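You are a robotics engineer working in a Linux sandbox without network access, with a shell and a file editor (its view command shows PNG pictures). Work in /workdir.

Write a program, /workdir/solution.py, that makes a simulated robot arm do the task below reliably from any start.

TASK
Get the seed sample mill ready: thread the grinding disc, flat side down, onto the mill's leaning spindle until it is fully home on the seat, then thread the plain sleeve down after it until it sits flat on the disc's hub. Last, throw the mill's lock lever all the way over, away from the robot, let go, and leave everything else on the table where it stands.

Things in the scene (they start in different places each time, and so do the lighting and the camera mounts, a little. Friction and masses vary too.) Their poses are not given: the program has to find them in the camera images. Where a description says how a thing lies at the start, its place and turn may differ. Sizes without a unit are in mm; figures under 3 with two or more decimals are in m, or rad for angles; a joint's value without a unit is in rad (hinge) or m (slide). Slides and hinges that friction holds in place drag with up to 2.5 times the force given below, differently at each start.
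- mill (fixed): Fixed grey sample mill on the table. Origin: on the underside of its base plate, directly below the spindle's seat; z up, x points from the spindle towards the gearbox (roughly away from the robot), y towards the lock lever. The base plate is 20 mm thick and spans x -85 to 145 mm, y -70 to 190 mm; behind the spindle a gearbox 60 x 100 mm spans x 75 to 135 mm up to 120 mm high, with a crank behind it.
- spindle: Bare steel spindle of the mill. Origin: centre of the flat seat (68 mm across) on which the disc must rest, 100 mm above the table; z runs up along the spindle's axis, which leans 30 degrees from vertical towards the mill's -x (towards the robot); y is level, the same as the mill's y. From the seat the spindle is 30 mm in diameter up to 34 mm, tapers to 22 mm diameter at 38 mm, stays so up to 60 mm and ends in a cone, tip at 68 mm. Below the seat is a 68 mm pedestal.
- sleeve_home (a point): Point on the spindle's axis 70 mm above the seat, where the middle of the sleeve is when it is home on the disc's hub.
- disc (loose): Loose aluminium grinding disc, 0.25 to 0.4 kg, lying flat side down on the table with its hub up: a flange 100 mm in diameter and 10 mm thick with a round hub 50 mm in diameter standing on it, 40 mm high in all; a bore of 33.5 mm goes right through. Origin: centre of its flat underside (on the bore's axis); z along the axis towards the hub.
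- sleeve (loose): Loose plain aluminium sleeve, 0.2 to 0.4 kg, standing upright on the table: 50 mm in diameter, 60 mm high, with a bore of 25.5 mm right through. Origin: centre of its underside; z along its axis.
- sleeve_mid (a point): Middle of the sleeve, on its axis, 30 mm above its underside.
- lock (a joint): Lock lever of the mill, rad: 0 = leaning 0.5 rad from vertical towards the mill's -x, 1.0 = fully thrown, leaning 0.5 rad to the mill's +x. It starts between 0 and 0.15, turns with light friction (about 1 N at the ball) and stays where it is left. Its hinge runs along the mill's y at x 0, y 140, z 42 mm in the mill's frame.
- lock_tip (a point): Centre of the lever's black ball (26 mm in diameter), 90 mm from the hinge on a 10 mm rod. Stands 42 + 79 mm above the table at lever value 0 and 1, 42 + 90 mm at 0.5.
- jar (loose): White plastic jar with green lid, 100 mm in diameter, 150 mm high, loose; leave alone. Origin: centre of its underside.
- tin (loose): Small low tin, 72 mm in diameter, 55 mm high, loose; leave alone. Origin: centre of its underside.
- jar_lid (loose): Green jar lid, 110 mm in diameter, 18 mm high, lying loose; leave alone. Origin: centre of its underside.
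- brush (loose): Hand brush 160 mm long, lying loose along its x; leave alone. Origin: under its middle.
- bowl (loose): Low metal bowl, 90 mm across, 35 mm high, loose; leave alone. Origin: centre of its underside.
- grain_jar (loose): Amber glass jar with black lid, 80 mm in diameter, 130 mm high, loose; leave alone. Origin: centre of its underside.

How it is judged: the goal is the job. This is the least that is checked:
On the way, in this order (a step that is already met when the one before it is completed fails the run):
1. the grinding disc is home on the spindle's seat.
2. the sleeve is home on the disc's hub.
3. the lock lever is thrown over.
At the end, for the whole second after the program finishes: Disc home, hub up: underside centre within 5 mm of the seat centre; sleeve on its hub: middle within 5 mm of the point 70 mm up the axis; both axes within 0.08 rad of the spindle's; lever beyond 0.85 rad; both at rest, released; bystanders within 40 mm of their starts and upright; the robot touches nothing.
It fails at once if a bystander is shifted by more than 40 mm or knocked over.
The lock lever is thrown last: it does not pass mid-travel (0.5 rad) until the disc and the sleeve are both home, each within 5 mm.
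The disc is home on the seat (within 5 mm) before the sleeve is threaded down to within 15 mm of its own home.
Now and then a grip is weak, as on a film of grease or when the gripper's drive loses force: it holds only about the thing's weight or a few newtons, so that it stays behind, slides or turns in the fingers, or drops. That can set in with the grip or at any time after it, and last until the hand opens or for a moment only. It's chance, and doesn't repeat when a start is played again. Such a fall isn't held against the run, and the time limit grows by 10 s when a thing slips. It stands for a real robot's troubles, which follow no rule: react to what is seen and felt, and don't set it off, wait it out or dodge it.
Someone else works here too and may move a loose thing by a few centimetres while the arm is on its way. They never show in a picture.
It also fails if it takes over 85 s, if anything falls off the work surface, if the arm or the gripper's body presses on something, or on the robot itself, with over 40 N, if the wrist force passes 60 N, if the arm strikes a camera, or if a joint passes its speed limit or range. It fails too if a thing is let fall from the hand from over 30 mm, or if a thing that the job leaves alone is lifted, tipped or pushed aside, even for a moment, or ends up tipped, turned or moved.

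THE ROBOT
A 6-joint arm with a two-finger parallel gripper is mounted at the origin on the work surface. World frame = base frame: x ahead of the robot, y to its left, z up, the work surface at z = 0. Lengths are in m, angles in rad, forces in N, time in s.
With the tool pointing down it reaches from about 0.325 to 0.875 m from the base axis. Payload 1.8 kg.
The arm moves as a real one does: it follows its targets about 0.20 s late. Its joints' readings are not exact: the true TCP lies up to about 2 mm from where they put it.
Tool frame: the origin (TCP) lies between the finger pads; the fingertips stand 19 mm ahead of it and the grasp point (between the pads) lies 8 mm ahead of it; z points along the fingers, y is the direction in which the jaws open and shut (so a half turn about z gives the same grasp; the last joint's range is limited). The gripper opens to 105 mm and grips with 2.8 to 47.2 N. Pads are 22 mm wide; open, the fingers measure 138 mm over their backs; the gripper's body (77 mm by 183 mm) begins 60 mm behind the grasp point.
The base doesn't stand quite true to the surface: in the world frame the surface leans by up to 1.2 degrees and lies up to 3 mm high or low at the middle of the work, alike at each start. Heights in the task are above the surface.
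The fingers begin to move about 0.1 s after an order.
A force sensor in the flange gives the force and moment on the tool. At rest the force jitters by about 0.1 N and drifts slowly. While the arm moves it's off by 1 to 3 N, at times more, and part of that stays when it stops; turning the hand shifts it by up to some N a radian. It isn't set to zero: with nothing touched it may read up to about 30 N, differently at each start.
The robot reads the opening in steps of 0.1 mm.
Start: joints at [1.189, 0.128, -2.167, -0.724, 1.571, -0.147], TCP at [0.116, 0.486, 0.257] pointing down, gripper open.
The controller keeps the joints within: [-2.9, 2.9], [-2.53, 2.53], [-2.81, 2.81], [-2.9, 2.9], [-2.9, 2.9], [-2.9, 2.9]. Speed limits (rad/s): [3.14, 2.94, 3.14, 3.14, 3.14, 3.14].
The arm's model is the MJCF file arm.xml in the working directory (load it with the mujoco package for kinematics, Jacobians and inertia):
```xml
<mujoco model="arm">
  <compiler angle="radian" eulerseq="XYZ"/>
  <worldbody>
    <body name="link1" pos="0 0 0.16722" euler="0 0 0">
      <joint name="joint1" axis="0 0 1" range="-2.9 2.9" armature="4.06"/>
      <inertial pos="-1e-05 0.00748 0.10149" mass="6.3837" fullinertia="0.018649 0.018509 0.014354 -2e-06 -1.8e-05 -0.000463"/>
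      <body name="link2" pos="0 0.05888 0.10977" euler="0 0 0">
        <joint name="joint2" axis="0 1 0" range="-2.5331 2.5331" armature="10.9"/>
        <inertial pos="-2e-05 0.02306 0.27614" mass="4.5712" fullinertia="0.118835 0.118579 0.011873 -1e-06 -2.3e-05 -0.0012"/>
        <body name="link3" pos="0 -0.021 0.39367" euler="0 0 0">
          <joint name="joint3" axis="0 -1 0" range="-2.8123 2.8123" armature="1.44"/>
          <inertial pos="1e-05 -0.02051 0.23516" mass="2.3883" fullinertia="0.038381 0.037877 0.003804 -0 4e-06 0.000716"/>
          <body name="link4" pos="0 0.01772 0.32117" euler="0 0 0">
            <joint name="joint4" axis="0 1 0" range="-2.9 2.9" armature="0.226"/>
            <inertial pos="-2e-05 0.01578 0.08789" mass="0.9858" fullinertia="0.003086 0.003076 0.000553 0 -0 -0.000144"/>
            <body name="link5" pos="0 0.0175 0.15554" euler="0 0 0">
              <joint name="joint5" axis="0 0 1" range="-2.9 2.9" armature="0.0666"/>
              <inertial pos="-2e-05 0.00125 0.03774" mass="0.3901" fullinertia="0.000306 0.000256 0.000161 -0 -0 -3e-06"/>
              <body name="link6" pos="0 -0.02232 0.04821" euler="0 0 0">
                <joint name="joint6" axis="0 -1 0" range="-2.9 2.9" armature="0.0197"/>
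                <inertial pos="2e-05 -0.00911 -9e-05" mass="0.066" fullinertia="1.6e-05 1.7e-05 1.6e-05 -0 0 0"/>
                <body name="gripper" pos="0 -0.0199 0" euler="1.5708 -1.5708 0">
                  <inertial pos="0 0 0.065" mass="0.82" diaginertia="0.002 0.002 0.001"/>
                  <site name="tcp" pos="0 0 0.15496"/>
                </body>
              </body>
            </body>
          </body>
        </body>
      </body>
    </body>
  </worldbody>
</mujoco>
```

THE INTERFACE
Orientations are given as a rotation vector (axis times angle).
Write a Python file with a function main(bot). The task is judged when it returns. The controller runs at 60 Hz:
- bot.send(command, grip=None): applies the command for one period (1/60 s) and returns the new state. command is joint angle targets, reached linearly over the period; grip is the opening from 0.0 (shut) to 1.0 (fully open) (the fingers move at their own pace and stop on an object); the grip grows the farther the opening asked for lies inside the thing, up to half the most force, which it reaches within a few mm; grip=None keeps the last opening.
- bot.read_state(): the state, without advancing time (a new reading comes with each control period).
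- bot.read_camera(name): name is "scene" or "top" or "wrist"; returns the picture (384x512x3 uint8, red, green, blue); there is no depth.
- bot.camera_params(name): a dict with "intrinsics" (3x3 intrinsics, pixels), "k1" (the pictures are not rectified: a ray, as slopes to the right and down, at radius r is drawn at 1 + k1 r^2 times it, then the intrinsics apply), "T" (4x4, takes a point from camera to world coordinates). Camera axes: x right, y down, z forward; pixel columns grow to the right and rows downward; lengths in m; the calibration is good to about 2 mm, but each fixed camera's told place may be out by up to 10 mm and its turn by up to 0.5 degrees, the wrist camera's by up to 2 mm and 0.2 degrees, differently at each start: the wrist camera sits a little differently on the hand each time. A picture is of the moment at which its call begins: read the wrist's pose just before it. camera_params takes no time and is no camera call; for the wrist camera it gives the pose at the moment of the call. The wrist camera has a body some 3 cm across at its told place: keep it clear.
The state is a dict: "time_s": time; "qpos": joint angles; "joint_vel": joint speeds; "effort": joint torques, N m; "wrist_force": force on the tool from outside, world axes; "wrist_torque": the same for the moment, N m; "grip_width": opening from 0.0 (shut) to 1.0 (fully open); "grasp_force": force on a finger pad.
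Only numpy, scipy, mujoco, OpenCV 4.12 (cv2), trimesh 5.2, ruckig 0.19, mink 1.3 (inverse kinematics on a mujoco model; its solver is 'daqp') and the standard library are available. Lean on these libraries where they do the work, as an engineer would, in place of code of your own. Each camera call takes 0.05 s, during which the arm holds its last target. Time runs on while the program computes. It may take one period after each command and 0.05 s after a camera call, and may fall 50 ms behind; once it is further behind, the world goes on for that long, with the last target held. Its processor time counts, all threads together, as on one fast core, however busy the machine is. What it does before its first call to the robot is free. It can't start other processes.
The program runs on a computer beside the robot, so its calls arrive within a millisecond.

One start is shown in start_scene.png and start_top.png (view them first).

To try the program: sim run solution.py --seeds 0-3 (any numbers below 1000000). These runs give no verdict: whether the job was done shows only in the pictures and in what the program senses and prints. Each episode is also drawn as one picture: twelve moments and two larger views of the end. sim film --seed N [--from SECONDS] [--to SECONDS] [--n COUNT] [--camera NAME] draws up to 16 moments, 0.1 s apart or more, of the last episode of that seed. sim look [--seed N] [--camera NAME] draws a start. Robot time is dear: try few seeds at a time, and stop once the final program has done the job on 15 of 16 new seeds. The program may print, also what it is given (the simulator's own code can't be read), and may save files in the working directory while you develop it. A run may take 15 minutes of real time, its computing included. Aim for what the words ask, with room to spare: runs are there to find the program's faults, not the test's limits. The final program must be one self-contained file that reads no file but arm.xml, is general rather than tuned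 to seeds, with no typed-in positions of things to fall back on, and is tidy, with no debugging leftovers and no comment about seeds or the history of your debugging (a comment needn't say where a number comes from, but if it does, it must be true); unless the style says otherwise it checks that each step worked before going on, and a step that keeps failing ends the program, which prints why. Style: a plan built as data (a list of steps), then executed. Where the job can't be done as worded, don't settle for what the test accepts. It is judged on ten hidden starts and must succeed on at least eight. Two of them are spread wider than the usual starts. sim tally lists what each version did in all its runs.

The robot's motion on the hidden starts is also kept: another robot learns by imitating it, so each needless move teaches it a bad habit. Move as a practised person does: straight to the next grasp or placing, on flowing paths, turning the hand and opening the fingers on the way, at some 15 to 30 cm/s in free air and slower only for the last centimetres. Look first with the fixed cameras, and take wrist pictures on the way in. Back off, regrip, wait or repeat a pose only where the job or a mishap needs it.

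```bash
cd /workdir; ls -la; cat arm.xml | head -5; sim --help; nproc; python -V
```

View /workdir/start_scene.png

View /workdir/start_top.png

```text
total 632
drwxr-xr-x  3 agent agent   4096 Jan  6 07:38 .
drwxr-xr-x 23 root  root    4096 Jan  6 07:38 ..
-rw-r--r--  1 agent agent   2089 Jan  1  1970 arm.xml
drwxr-xr-x  2 agent agent   4096 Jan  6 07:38 pics
-rw-r--r--  1 agent agent 332137 Jan  1  1970 start_scene.png
-rw-r--r--  1 agent agent 292513 Jan  1  1970 start_top.png
<mujoco model="arm">
  <compiler angle="radian" eulerseq="XYZ"/>
  <worldbody>
    <body name="link1" pos="0 0 0.16722" euler="0 0 0">
      <joint name="joint1" axis="0 0 1" range="-2.9 2.9" armature="4.06"/>
usage: sim [-h] {run,look,film,tally} ...

positional arguments:
  {run,look,film,tally}

options:
  -h, --help            show this help message and exit
4
Python 3.13.15
```

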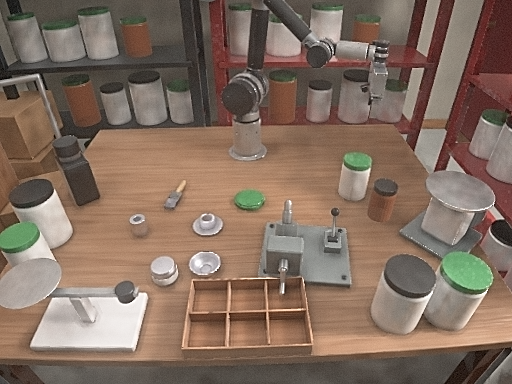

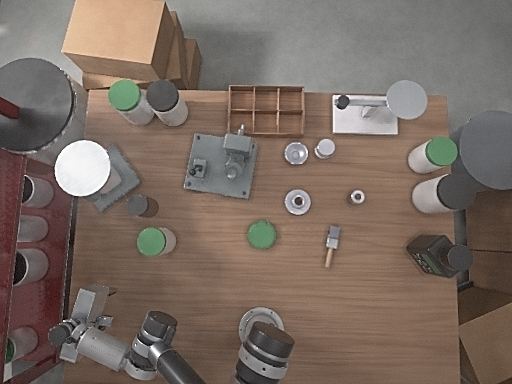

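```bash
cd /workdir; for c in run look film tally; do sim $c -h; done; ls pics; python -c "
import cv2
for n in ['scene','top']:
    a=cv2.imread(f'start_{n}.png'); print(a.shape)
    c=a[130:330,100:400] if n=='scene' else a[100:290,120:400]
    cv2.imwrite(f'/tmp/{n}.png',cv2.resize(c,None,fx=4,fy=4,interpolation=cv2.INTER_CUBIC))
"; pip list 2>/dev/null
```

View /tmp/scene.png

View /tmp/top.png

```text
usage: sim run [-h] [--seeds SEEDS] [--film] program

positional arguments:
  program

options:
  -h, --help     show this help message and exit
  --seeds SEEDS
  --film
usage: sim look [-h] [--seed SEED] [--camera CAMERA]

options:
  -h, --help       show this help message and exit
  --seed SEED
  --camera CAMERA
usage: sim film [-h] [--seed SEED] [--from START] [--to STOP] [--n N]
                [--camera CAMERA]

options:
  -h, --help       show this help message and exit
  --seed SEED
  --from START
  --to STOP
  --n N
  --camera CAMERA
usage: sim tally [-h] [program]

positional arguments:
  program

options:
  -h, --help  show this help message and exit
(384, 512, 3)
(384, 512, 3)
```

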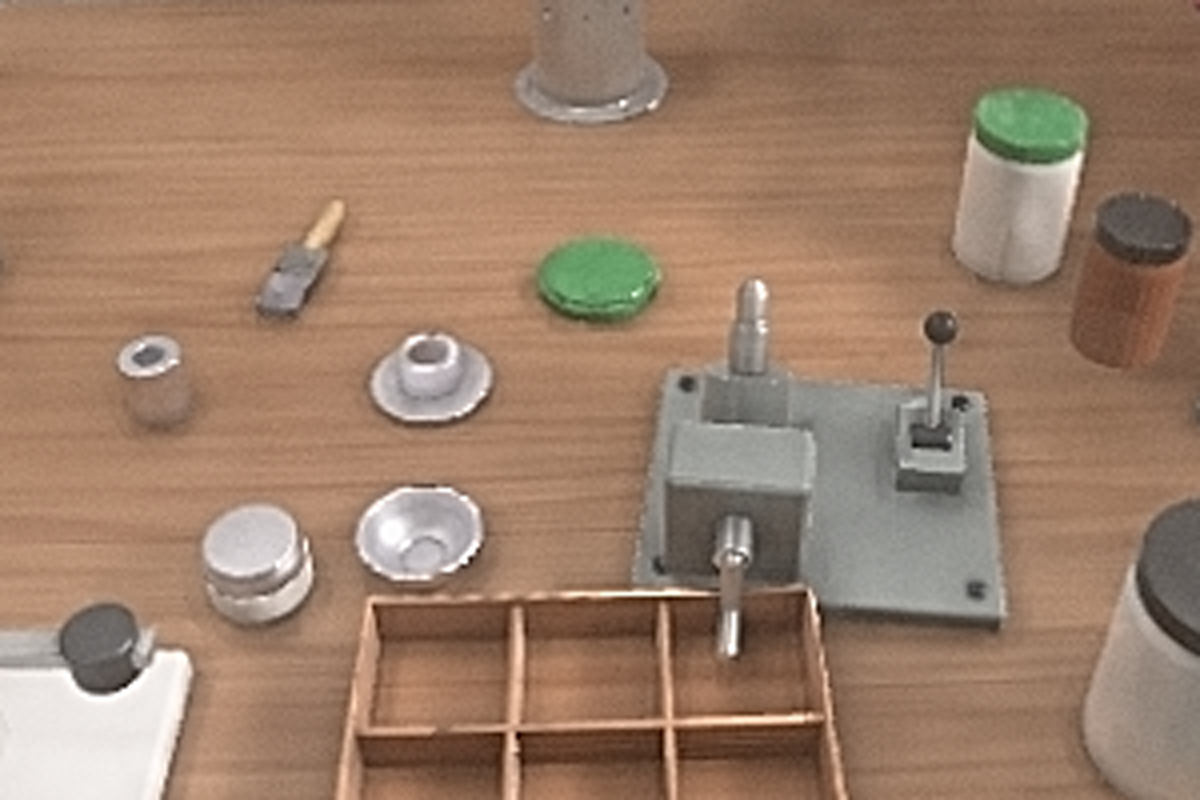

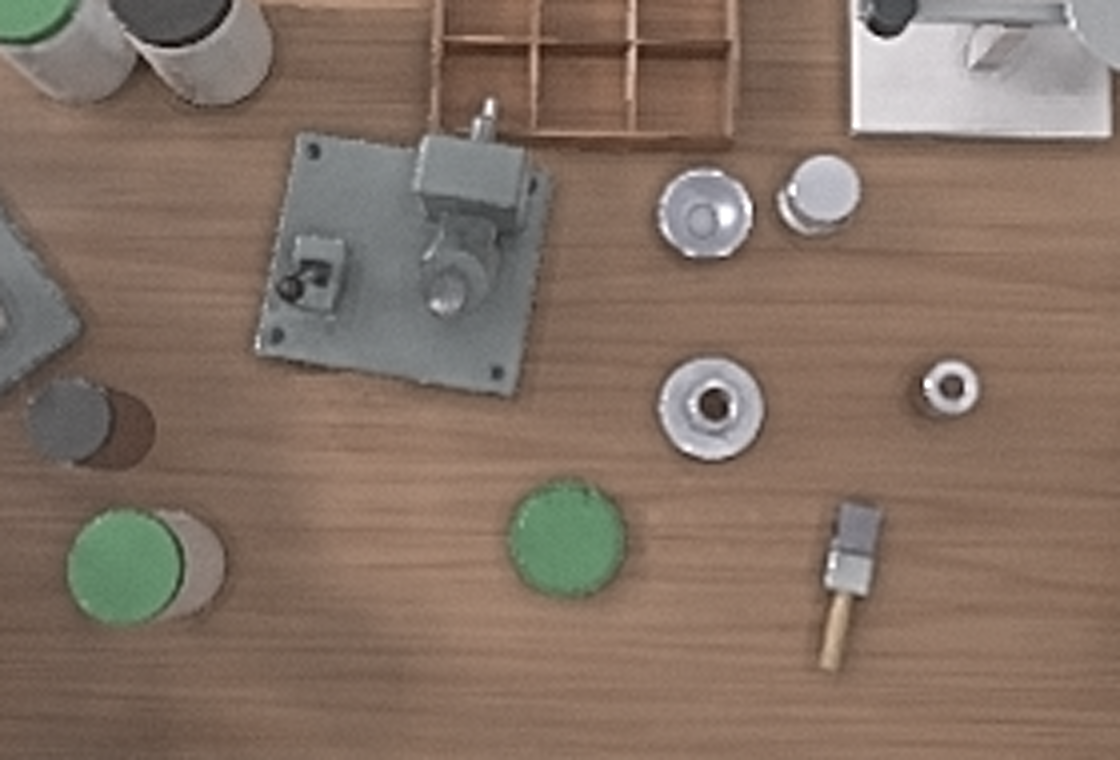

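```bash
cd /workdir; mkdir -p data; cat > cap.py <<'E'
import numpy as np, pickle, os, glob
def main(bot):
    d={'state':bot.read_state()}
    for n in ['top','scene','wrist']:
        d[n+'_p']=bot.camera_params(n); d[n]=bot.read_camera(n)
    k=len(glob.glob('data/start*.pkl'))
    import time
    name='data/start_%d.pkl'%(time.time_ns())
    pickle.dump(d,open(name,'wb'))
    np.set_printoptions(precision=4,suppress=True)
    print(name)
    if k==0:
        print(d['state'])
        for n in ['top','scene','wrist']: print(n,d[n+'_p'])
E
time sim run cap.py --seeds 0-11; ls data pics
```

```text
seed 0: ran (1.45 s)
  peaks (forces smoothed over 0.04 s; joint_speed as a share of its limit): {'wrist_N': 0.01, 'joint_speed': 0.0}
  printed:
    data/start_1799221163546342837.pkl
seed 1: ran (1.45 s)
  peaks (forces smoothed over 0.04 s; joint_speed as a share of its limit): {'wrist_N': 0.01, 'joint_speed': 0.0}
  printed:
    data/start_1799221163478365209.pkl
seed 2: ran (1.45 s)
  peaks (forces smoothed over 0.04 s; joint_speed as a share of its limit): {'wrist_N': 0.01, 'joint_speed': 0.0}
  printed:
    data/start_1799221163504651048.pkl
seed 3: ran (1.45 s)
  peaks (forces smoothed over 0.04 s; joint_speed as a share of its limit): {'wrist_N': 0.01, 'joint_speed': 0.0}
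  printed:
    data/start_1799221163176511506.pkl
    {'time_s': 0.0, 'qpos': array([ 1.1893,  0.1288, -2.1679, -0.7237,  1.5708, -0.1467]), 'joint_vel': array([-0.0018,  0.002 ,  0.0004,  0.0036, -0.0006, -0.002 ]), 'effort': array([ -0.2219, -25.5965,  19.2286,  -3.2834,  -0.0047,  -0.0056]), 'wrist_force': array([ 7.6743, -0.0626,  0.6548]), 'wrist_torque': array([-0.0062, -0.0989, -0.0492]), 'grasp_force': 0.0, 'grip_width': 1.0000189825360668}
    top {'intrinsics': array([[316.8903,   0.    , 252.2268],
           [  0.    , 316.8903, 194.1968],
           [  0.    ,   0.    ,   1.    ]]), 'k1': -0.030954660225967386, 'T': array([[ 0.0234, -0.9958,  0.0881,  0.3689],
           [-0.9997, -0.0224,  0.0123,  0.0357],
           [-0.0103, -0.0883, -0.996 ,  1.2778],
           [ 0.    ,  0.    ,  0.    ,  1.    ]])}
    scene {'intrinsics': array([[350.1615,   0.    , 263.7464],
           [  0.    , 350.1615, 195.7268],
           [  0.    ,   0.    ,   1.    ]]), 'k1': -0.08342853547433868, 'T': array([[ 0.0248,  0.6169, -0.7866,  1.368 ],
           [ 0.9997, -0.0178,  0.0175,  0.0088],
           [-0.0032, -0.7868, -0.6172,  0.7854],
           [ 0.    ,  0.    ,  0.    ,  1.    ]])}
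    wrist {'intrinsics': array([[373.3559,   0.    , 256.7957],
           [  0.    , 373.3559, 191.3418],
           [  0.    ,   0.    ,   1.    ]]), 'k1': -0.06359353639801567, 'T': array([[ 0.9725, -0.2219, -0.071 ,  0.1467],
           [-0.233 , -0.9275, -0.2925,  0.5637],
           [-0.0009,  0.301 , -0.9536,  0.3913],
           [ 0.    ,  0.    ,  0.    ,  1.    ]])}
seed 4: ran (1.45 s)
  peaks (forces smoothed over 0.04 s; joint_speed as a share of its limit): {'wrist_N': 0.01, 'joint_speed': 0.0}
  printed:
    data/start_1799221168896122800.pkl
seed 5: ran (1.45 s)
  peaks (forces smoothed over 0.04 s; joint_speed as a share of its limit): {'wrist_N': 0.01, 'joint_speed': 0.0}
  printed:
    data/start_1799221168739556716.pkl
seed 6: ran (1.45 s)
  peaks (forces smoothed over 0.04 s; joint_speed as a share of its limit): {'wrist_N': 0.01, 'joint_speed': 0.0}
  printed:
    data/start_1799221168866795178.pkl
seed 7: ran (1.45 s)
  peaks (forces smoothed over 0.04 s; joint_speed as a share of its limit): {'wrist_N': 0.01, 'joint_speed': 0.0}
  printed:
    data/start_1799221169071345377.pkl
seed 8: ran (1.45 s)
  peaks (forces smoothed over 0.04 s; joint_speed as a share of its limit): {'wrist_N': 0.01, 'joint_speed': 0.0}
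  printed:
    data/start_1799221174037513901.pkl
seed 9: ran (1.45 s)
  peaks (forces smoothed over 0.04 s; joint_speed as a share of its limit): {'wrist_N': 0.01, 'joint_speed': 0.0}
  printed:
    data/start_1799221173995907409.pkl
seed 10: ran (1.45 s)
  peaks (forces smoothed over 0.04 s; joint_speed as a share of its limit): {'wrist_N': 0.01, 'joint_speed': 0.0}
  printed:
    data/start_1799221174465501964.pkl
seed 11: ran (1.45 s)
  peaks (forces smoothed over 0.04 s; joint_speed as a share of its limit): {'wrist_N': 0.01, 'joint_speed': 0.0}
  printed:
    data/start_1799221174802244327.pkl
12 run
data:
start_1799221163176511506.pkl
start_1799221163478365209.pkl
start_1799221163504651048.pkl
start_1799221163546342837.pkl
start_1799221168739556716.pkl
start_1799221168866795178.pkl
start_1799221168896122800.pkl
start_1799221169071345377.pkl
start_1799221173995907409.pkl
start_1799221174037513901.pkl
start_1799221174465501964.pkl
start_1799221174802244327.pkl

pics:

real	0m17.531s
user	0m0.044s
sys	0m0.012s
```

```bash
cd /workdir; python - <<'E'
import os,pickle,cv2,numpy as np
ids="1799221163546342837 1799221163478365209 1799221163504651048 1799221163176511506 1799221168896122800 1799221168739556716 1799221168866795178 1799221169071345377 1799221174037513901 1799221173995907409 1799221174465501964 1799221174802244327".split()
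for i,s in enumerate(ids): os.rename(f'data/start_{s}.pkl',f'data/s{i}.pkl')
D=[pickle.load(open(f'data/s{i}.pkl','rb')) for i in range(12)]
for n in ['top','scene','wrist']:
    cv2.imwrite(f'/tmp/{n}.png',np.vstack([np.hstack([D[r*4+c][n][:,:,::-1] for c in range(4)]) for r in range(3)]))
np.set_printoptions(precision=3,suppress=True)
for d in D: print(d['top_p']['T'][:3,3],d['scene_p']['T'][:3,3],d['wrist_p']['T'][:3,3],d['wrist_p']['intrinsics'][0,0],d['state']['qpos'])
E
```

View /tmp/top.png

View /tmp/scene.png

View /tmp/wrist.png

```text
[0.364 0.025 1.25 ] [1.35  0.014 0.802] [0.147 0.564 0.391] 373.35593219248506 [ 1.189  0.129 -2.168 -0.724  1.571 -0.147]
[0.341 0.037 1.268] [ 1.354 -0.006  0.76 ] [0.147 0.564 0.391] 373.35593219248506 [ 1.189  0.129 -2.168 -0.724  1.571 -0.147]
[0.356 0.052 1.278] [1.367 0.023 0.784] [0.147 0.564 0.391] 373.35593219248506 [ 1.189  0.129 -2.168 -0.724  1.571 -0.147]
[0.369 0.036 1.278] [1.368 0.009 0.785] [0.147 0.564 0.391] 373.35593219248506 [ 1.189  0.129 -2.168 -0.724  1.571 -0.147]
[0.343 0.024 1.27 ] [1.365 0.033 0.789] [0.147 0.564 0.391] 373.35593219248506 [ 1.189  0.129 -2.168 -0.724  1.571 -0.147]
[0.353 0.048 1.259] [1.358 0.004 0.786] [0.147 0.564 0.391] 373.35593219248506 [ 1.189  0.129 -2.168 -0.724  1.571 -0.147]
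[0.379 0.023 1.264] [1.352 0.011 0.794] [0.147 0.564 0.391] 373.35593219248506 [ 1.189  0.129 -2.168 -0.724  1.571 -0.147]
[0.337 0.026 1.253] [1.342 0.    0.761] [0.147 0.564 0.391] 373.35593219248506 [ 1.189  0.129 -2.168 -0.724  1.571 -0.147]
[0.375 0.042 1.267] [1.385 0.016 0.76 ] [0.147 0.564 0.391] 373.35593219248506 [ 1.189  0.129 -2.168 -0.724  1.571 -0.147]
[0.356 0.037 1.275] [1.354 0.023 0.773] [0.147 0.564 0.391] 373.35593219248506 [ 1.189  0.129 -2.168 -0.724  1.571 -0.147]
[0.381 0.024 1.279] [1.353 0.022 0.785] [0.147 0.564 0.391] 373.35593219248506 [ 1.189  0.129 -2.168 -0.724  1.571 -0.147]
[0.348 0.028 1.28 ] [1.343 0.031 0.784] [0.147 0.564 0.391] 373.35593219248506 [ 1.189  0.129 -2.168 -0.724  1.571 -0.147]
```

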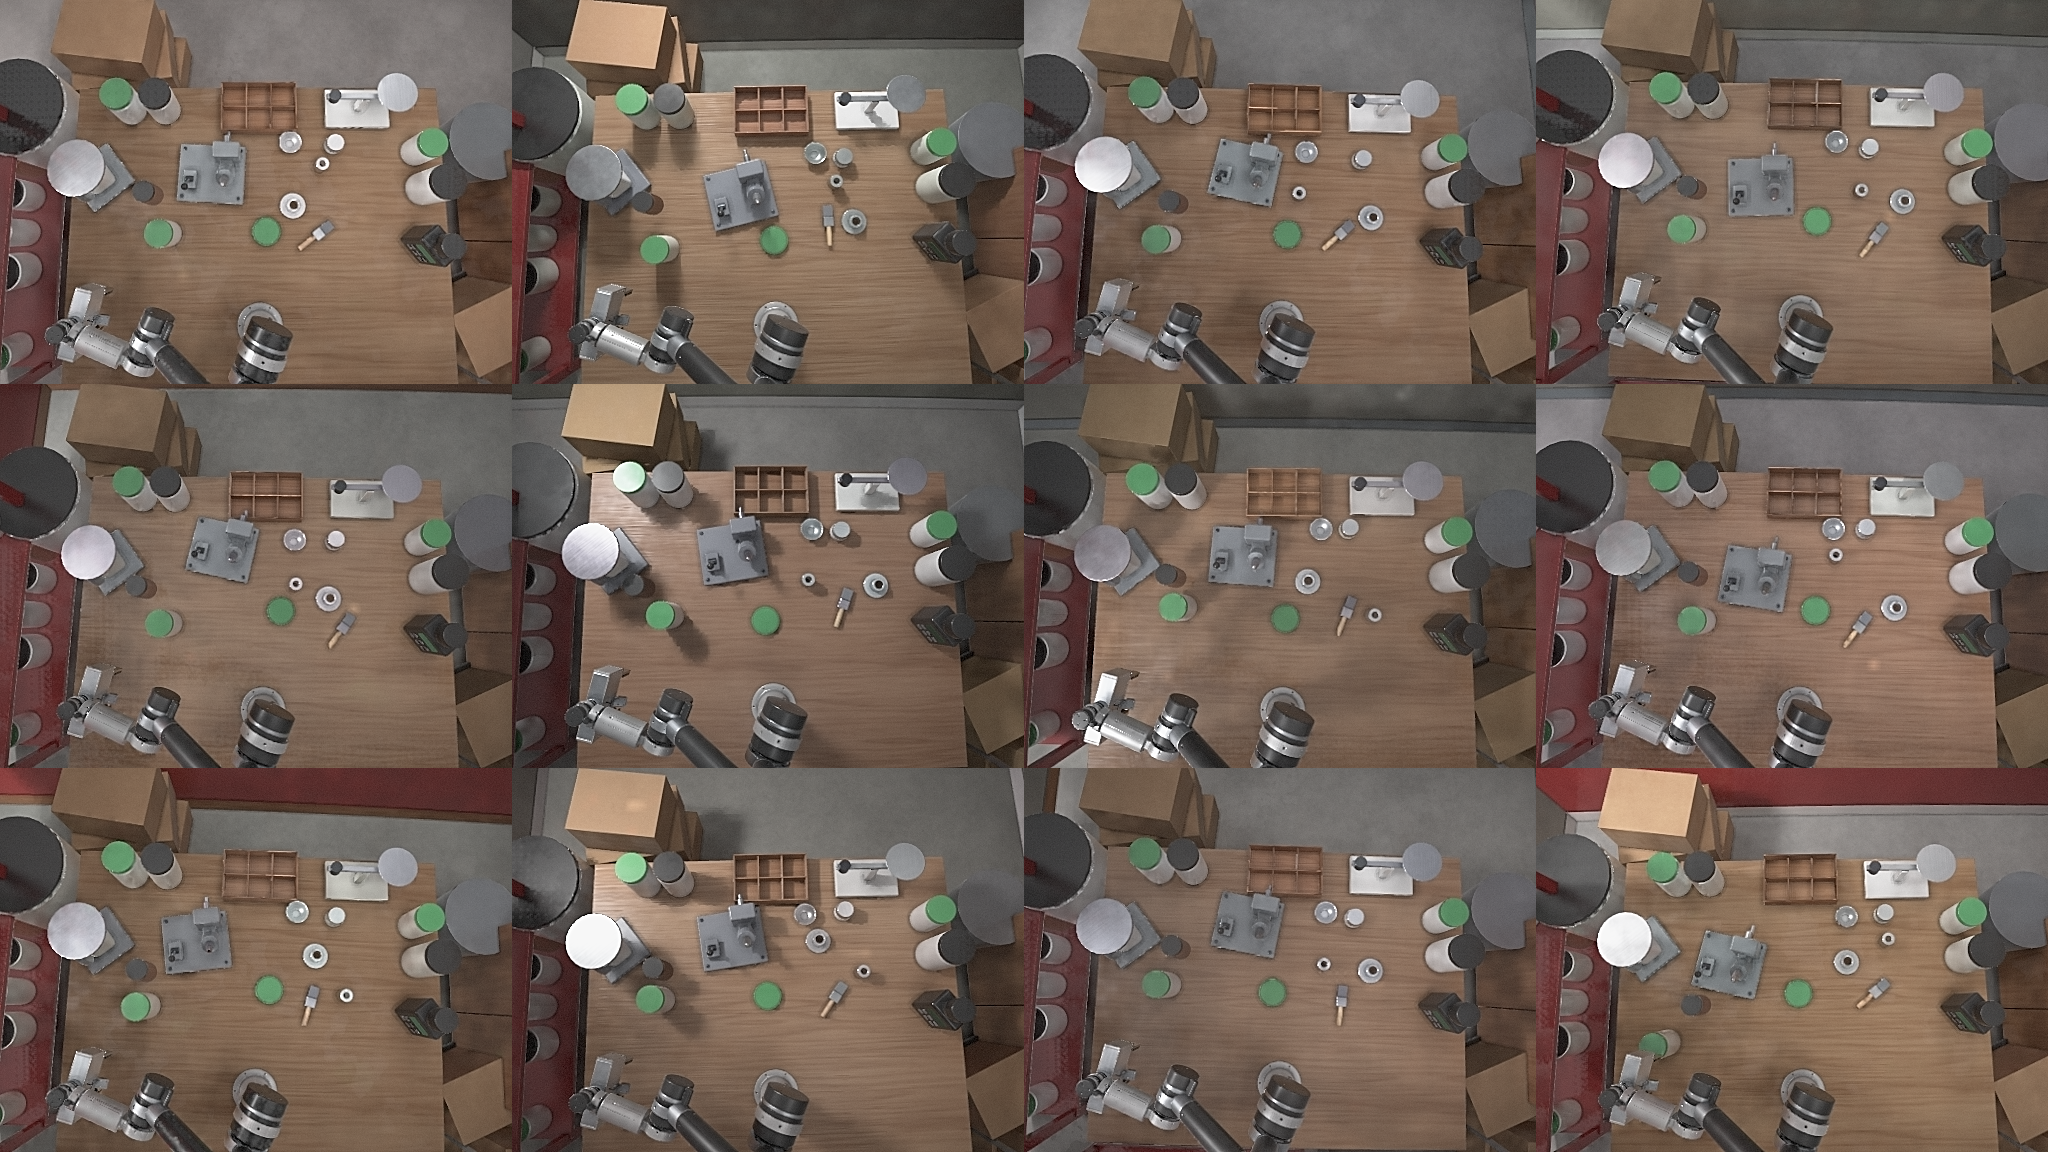

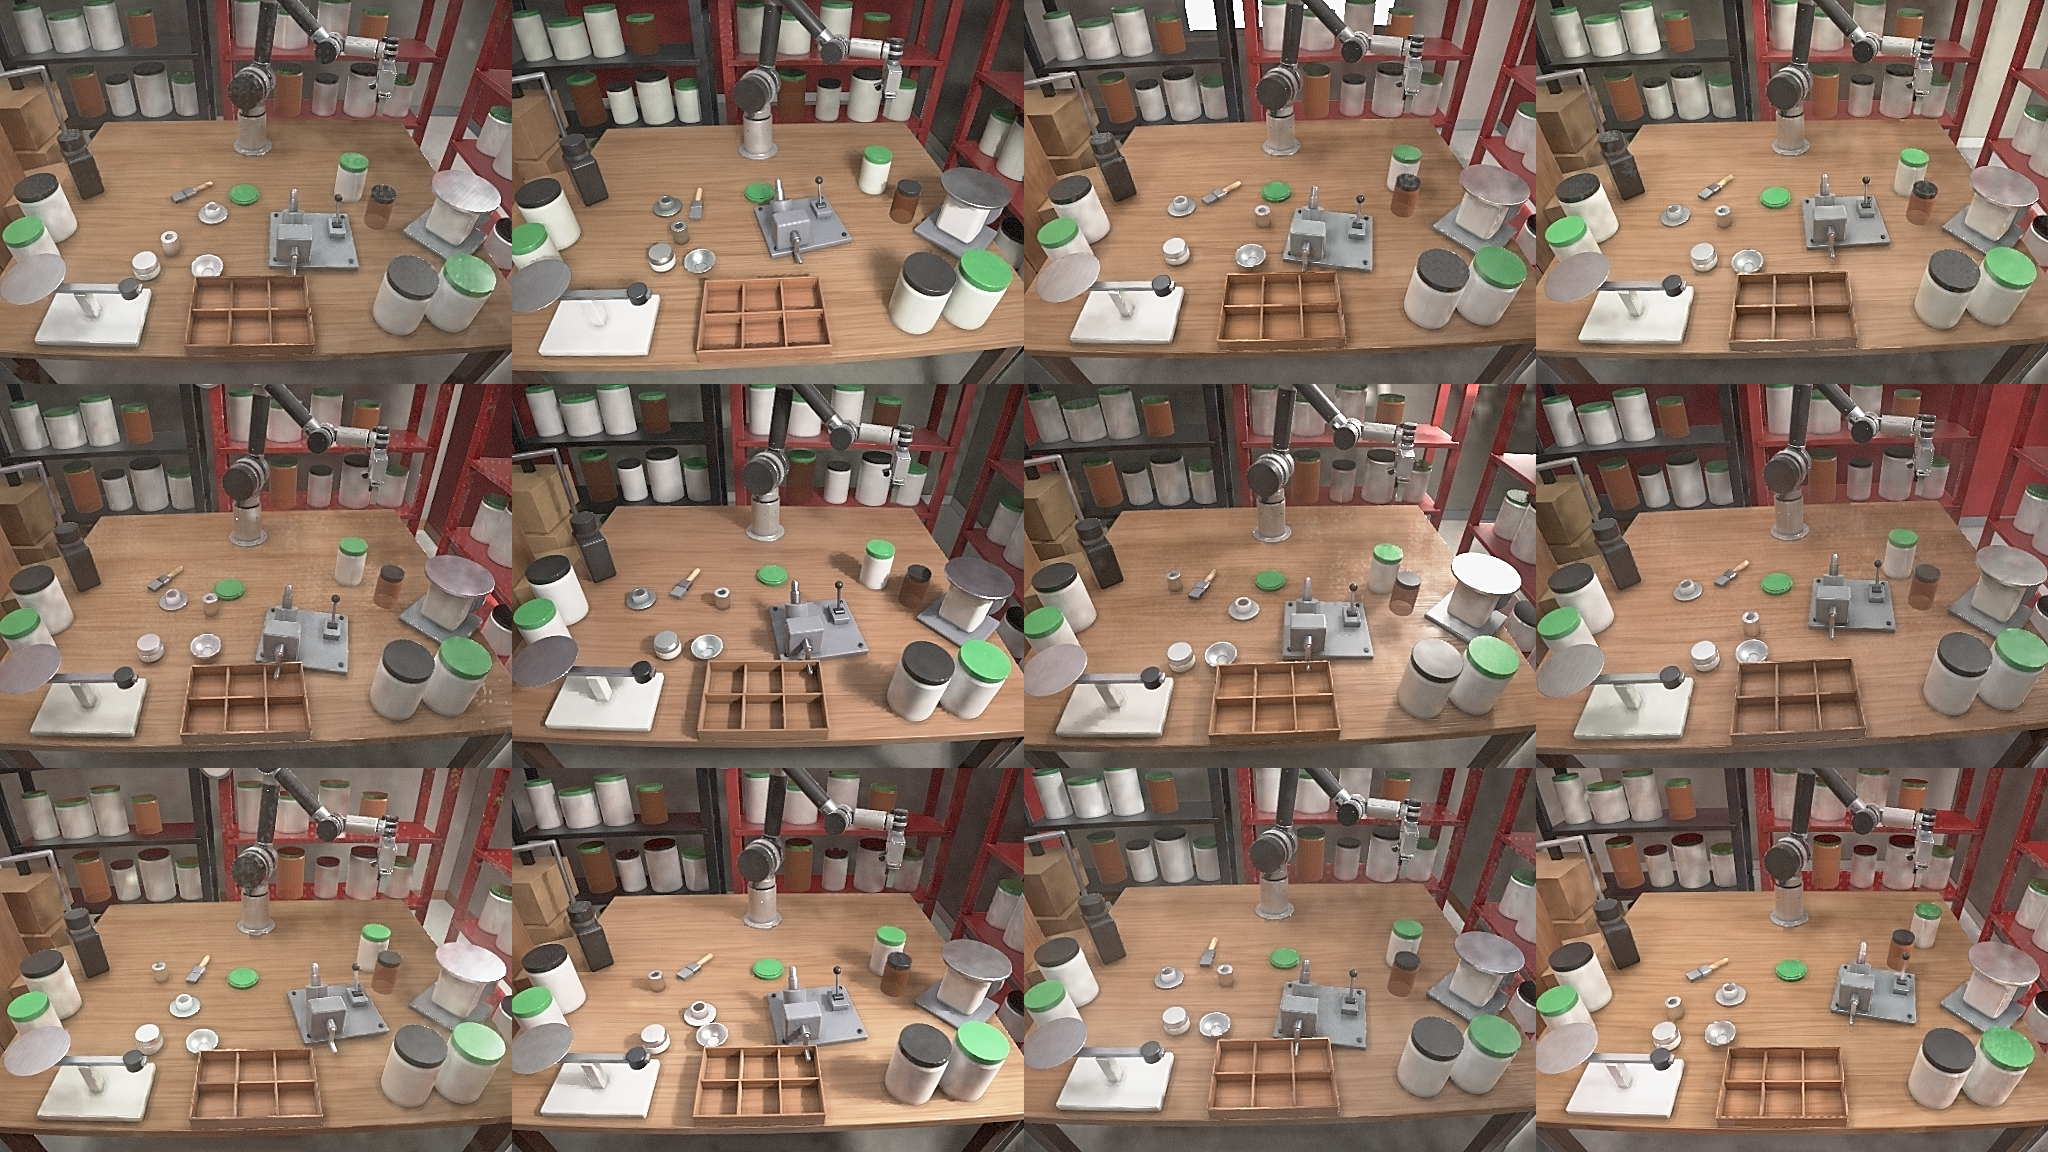

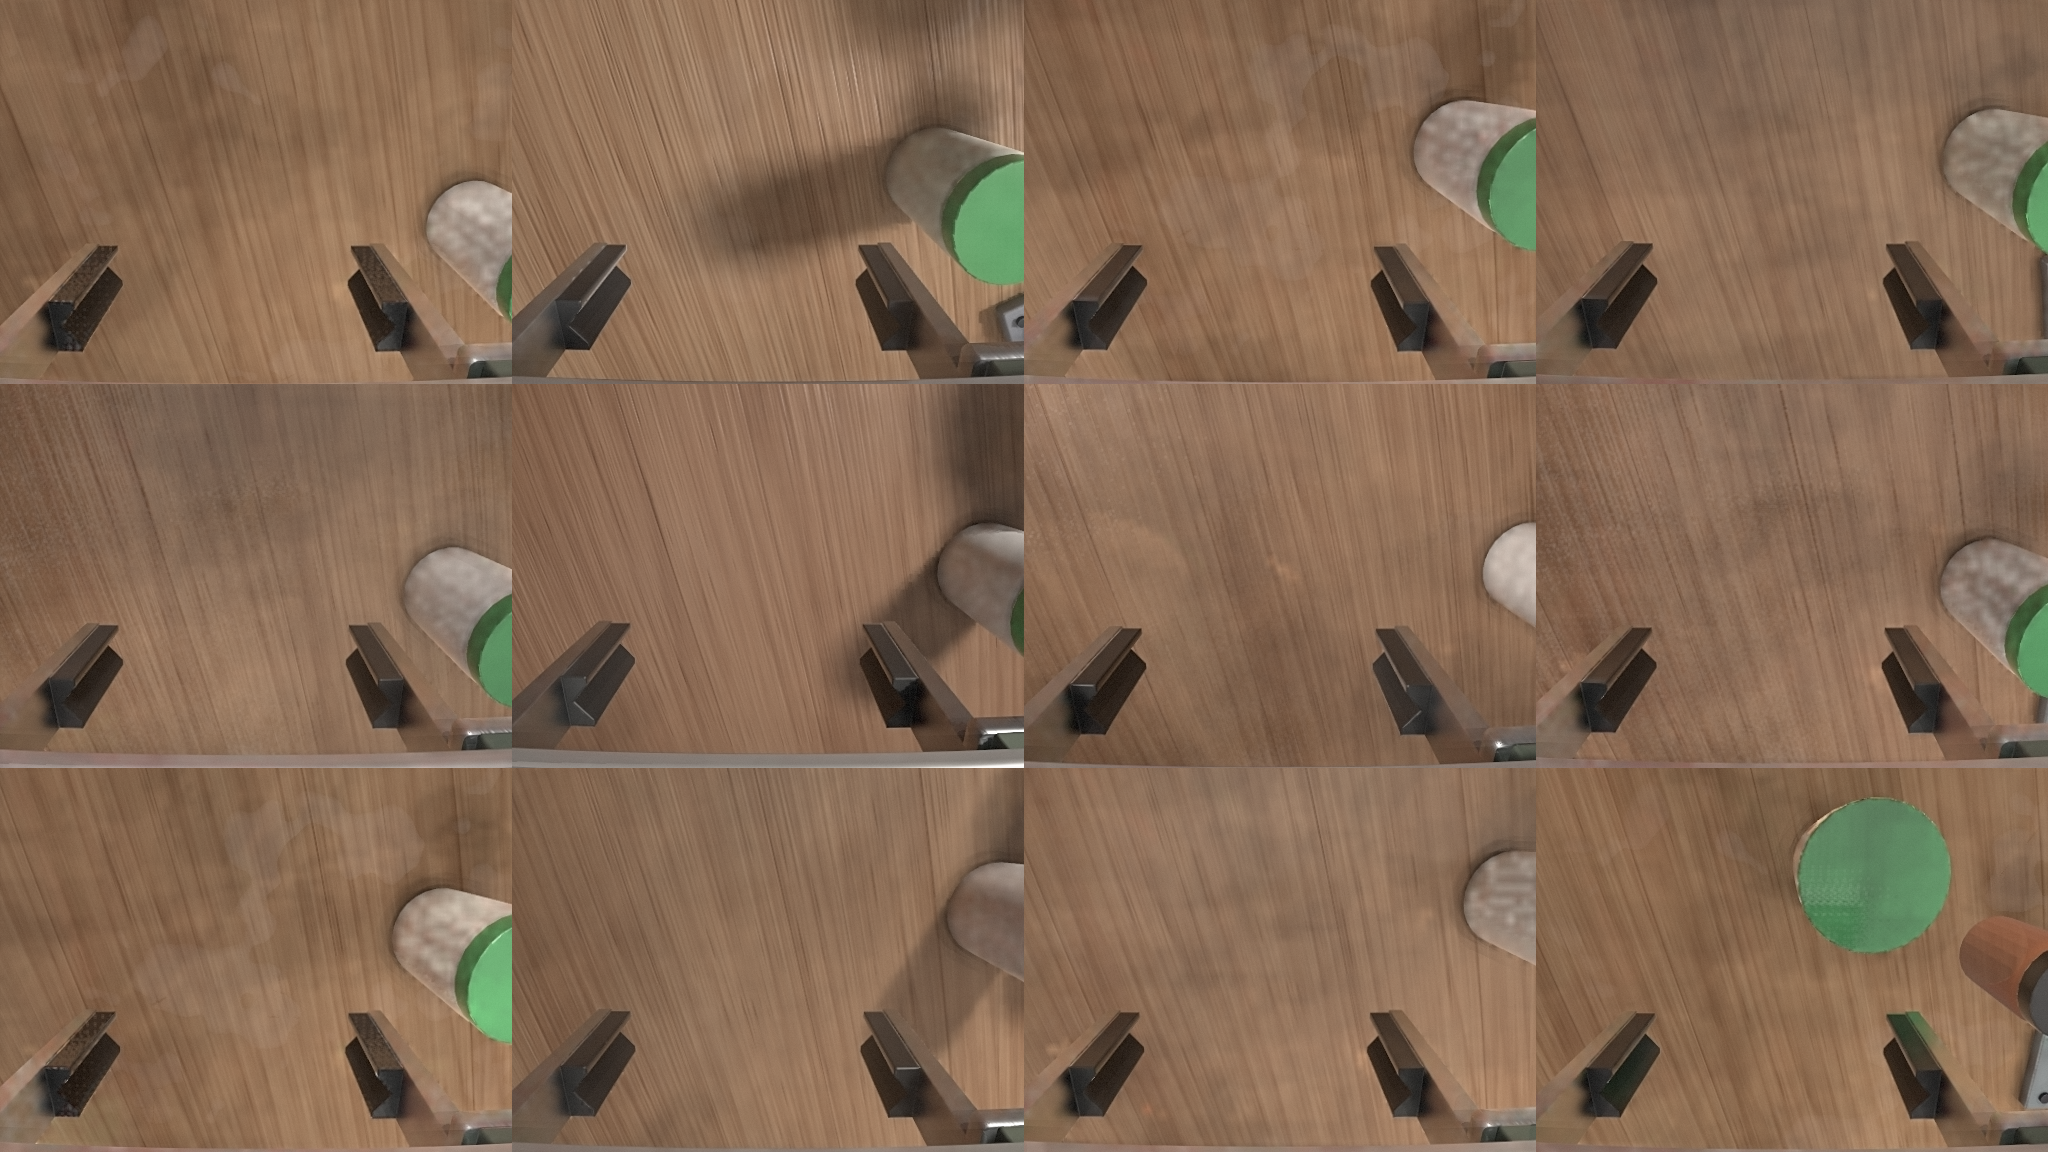

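```bash
cd /workdir; cat > /tmp/a.py <<'E'
import pickle,cv2,numpy as np,mujoco
np.set_printoptions(precision=4,suppress=True)
m=mujoco.MjModel.from_xml_path('arm.xml');d=mujoco.MjData(m)
D=[pickle.load(open(f'data/s{i}.pkl','rb')) for i in range(12)]
for s in D[:4]:
    d.qpos[:]=s['state']['qpos'];mujoco.mj_kinematics(m,d)
    T=np.eye(4);T[:3,:3]=d.site_xmat[0].reshape(3,3);T[:3,3]=d.site_xpos[0]
    print(T,'\n',np.linalg.inv(T)@s['wrist_p']['T'],s['top_p']['k1'],s['top_p']['intrinsics'][0])
def proj(p,P):
    c=(P-p['T'][:3,3])@p['T'][:3,:3];x=c[...,:2]/c[...,2:];x=x*(1+p['k1']*(x**2).sum(-1,keepdims=True))
    K=p['intrinsics'];return x*[K[0,0],K[1,1]]+K[:2,2]
xs=np.arange(0.9,0.15,-.0025);ys=np.arange(.6,-.6,-.0025)
G=np.stack(np.broadcast_arrays(xs[:,None],ys[None],0.02),-1)
o=[];g=[]
for s in D:
    uv=proj(s['top_p'],G).astype('f4');im=cv2.remap(s['top'],uv[...,0],uv[...,1],cv2.INTER_CUBIC);o.append(im[...,::-1])
    f=cv2.GaussianBlur(im.astype('f4'),(0,0),1);c=(f[...,0]-f[...,2])/(f.sum(-1)+20);g.append(np.clip(c/np.median(c)*160+40,0,255))
cv2.imwrite('/tmp/o.png',np.vstack([np.hstack(o[r*4:r*4+4]) for r in range(3)]))
cv2.imwrite('/tmp/g.png',np.vstack([np.hstack(g[r*4:r*4+4]) for r in range(3)]))
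E
python /tmp/a.py
```

View /tmp/g.png

View /tmp/o.png

```text
[[ 0.2326  0.9726 -0.0008  0.1161]
 [ 0.9726 -0.2326 -0.002   0.4858]
 [-0.0021 -0.0003 -1.      0.2566]
 [ 0.      0.      0.      1.    ]] 
 [[-0.0003 -0.9543 -0.299   0.0826]
 [ 1.     -0.0001 -0.0007  0.0116]
 [ 0.0006 -0.299   0.9543 -0.1349]
 [ 0.      0.      0.      1.    ]] -0.030954660225967386 [316.8903   0.     252.2268]
[[ 0.2326  0.9726 -0.0008  0.1161]
 [ 0.9726 -0.2326 -0.002   0.4858]
 [-0.0021 -0.0003 -1.      0.2566]
 [ 0.      0.      0.      1.    ]] 
 [[-0.0003 -0.9543 -0.299   0.0826]
 [ 1.     -0.0001 -0.0007  0.0116]
 [ 0.0006 -0.299   0.9543 -0.1349]
 [ 0.      0.      0.      1.    ]] -0.030954660225967386 [316.8903   0.     252.2268]
[[ 0.2326  0.9726 -0.0008  0.1161]
 [ 0.9726 -0.2326 -0.002   0.4858]
 [-0.0021 -0.0003 -1.      0.2566]
 [ 0.      0.      0.      1.    ]] 
 [[-0.0003 -0.9543 -0.299   0.0826]
 [ 1.     -0.0001 -0.0007  0.0116]
 [ 0.0006 -0.299   0.9543 -0.1349]
 [ 0.      0.      0.      1.    ]] -0.030954660225967386 [316.8903   0.     252.2268]
[[ 0.2326  0.9726 -0.0008  0.1161]
 [ 0.9726 -0.2326 -0.002   0.4858]
 [-0.0021 -0.0003 -1.      0.2566]
 [ 0.      0.      0.      1.    ]] 
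 [[-0.0003 -0.9543 -0.299   0.0826]
 [ 1.     -0.0001 -0.0007  0.0116]
 [ 0.0006 -0.299   0.9543 -0.1349]
 [ 0.      0.      0.      1.    ]] -0.030954660225967386 [316.8903   0.     252.2268]
[ WARN:0@0.574] global loadsave.cpp:1063 imwrite_ Unsupported depth image for selected encoder is fallbacked to CV_8U.
```

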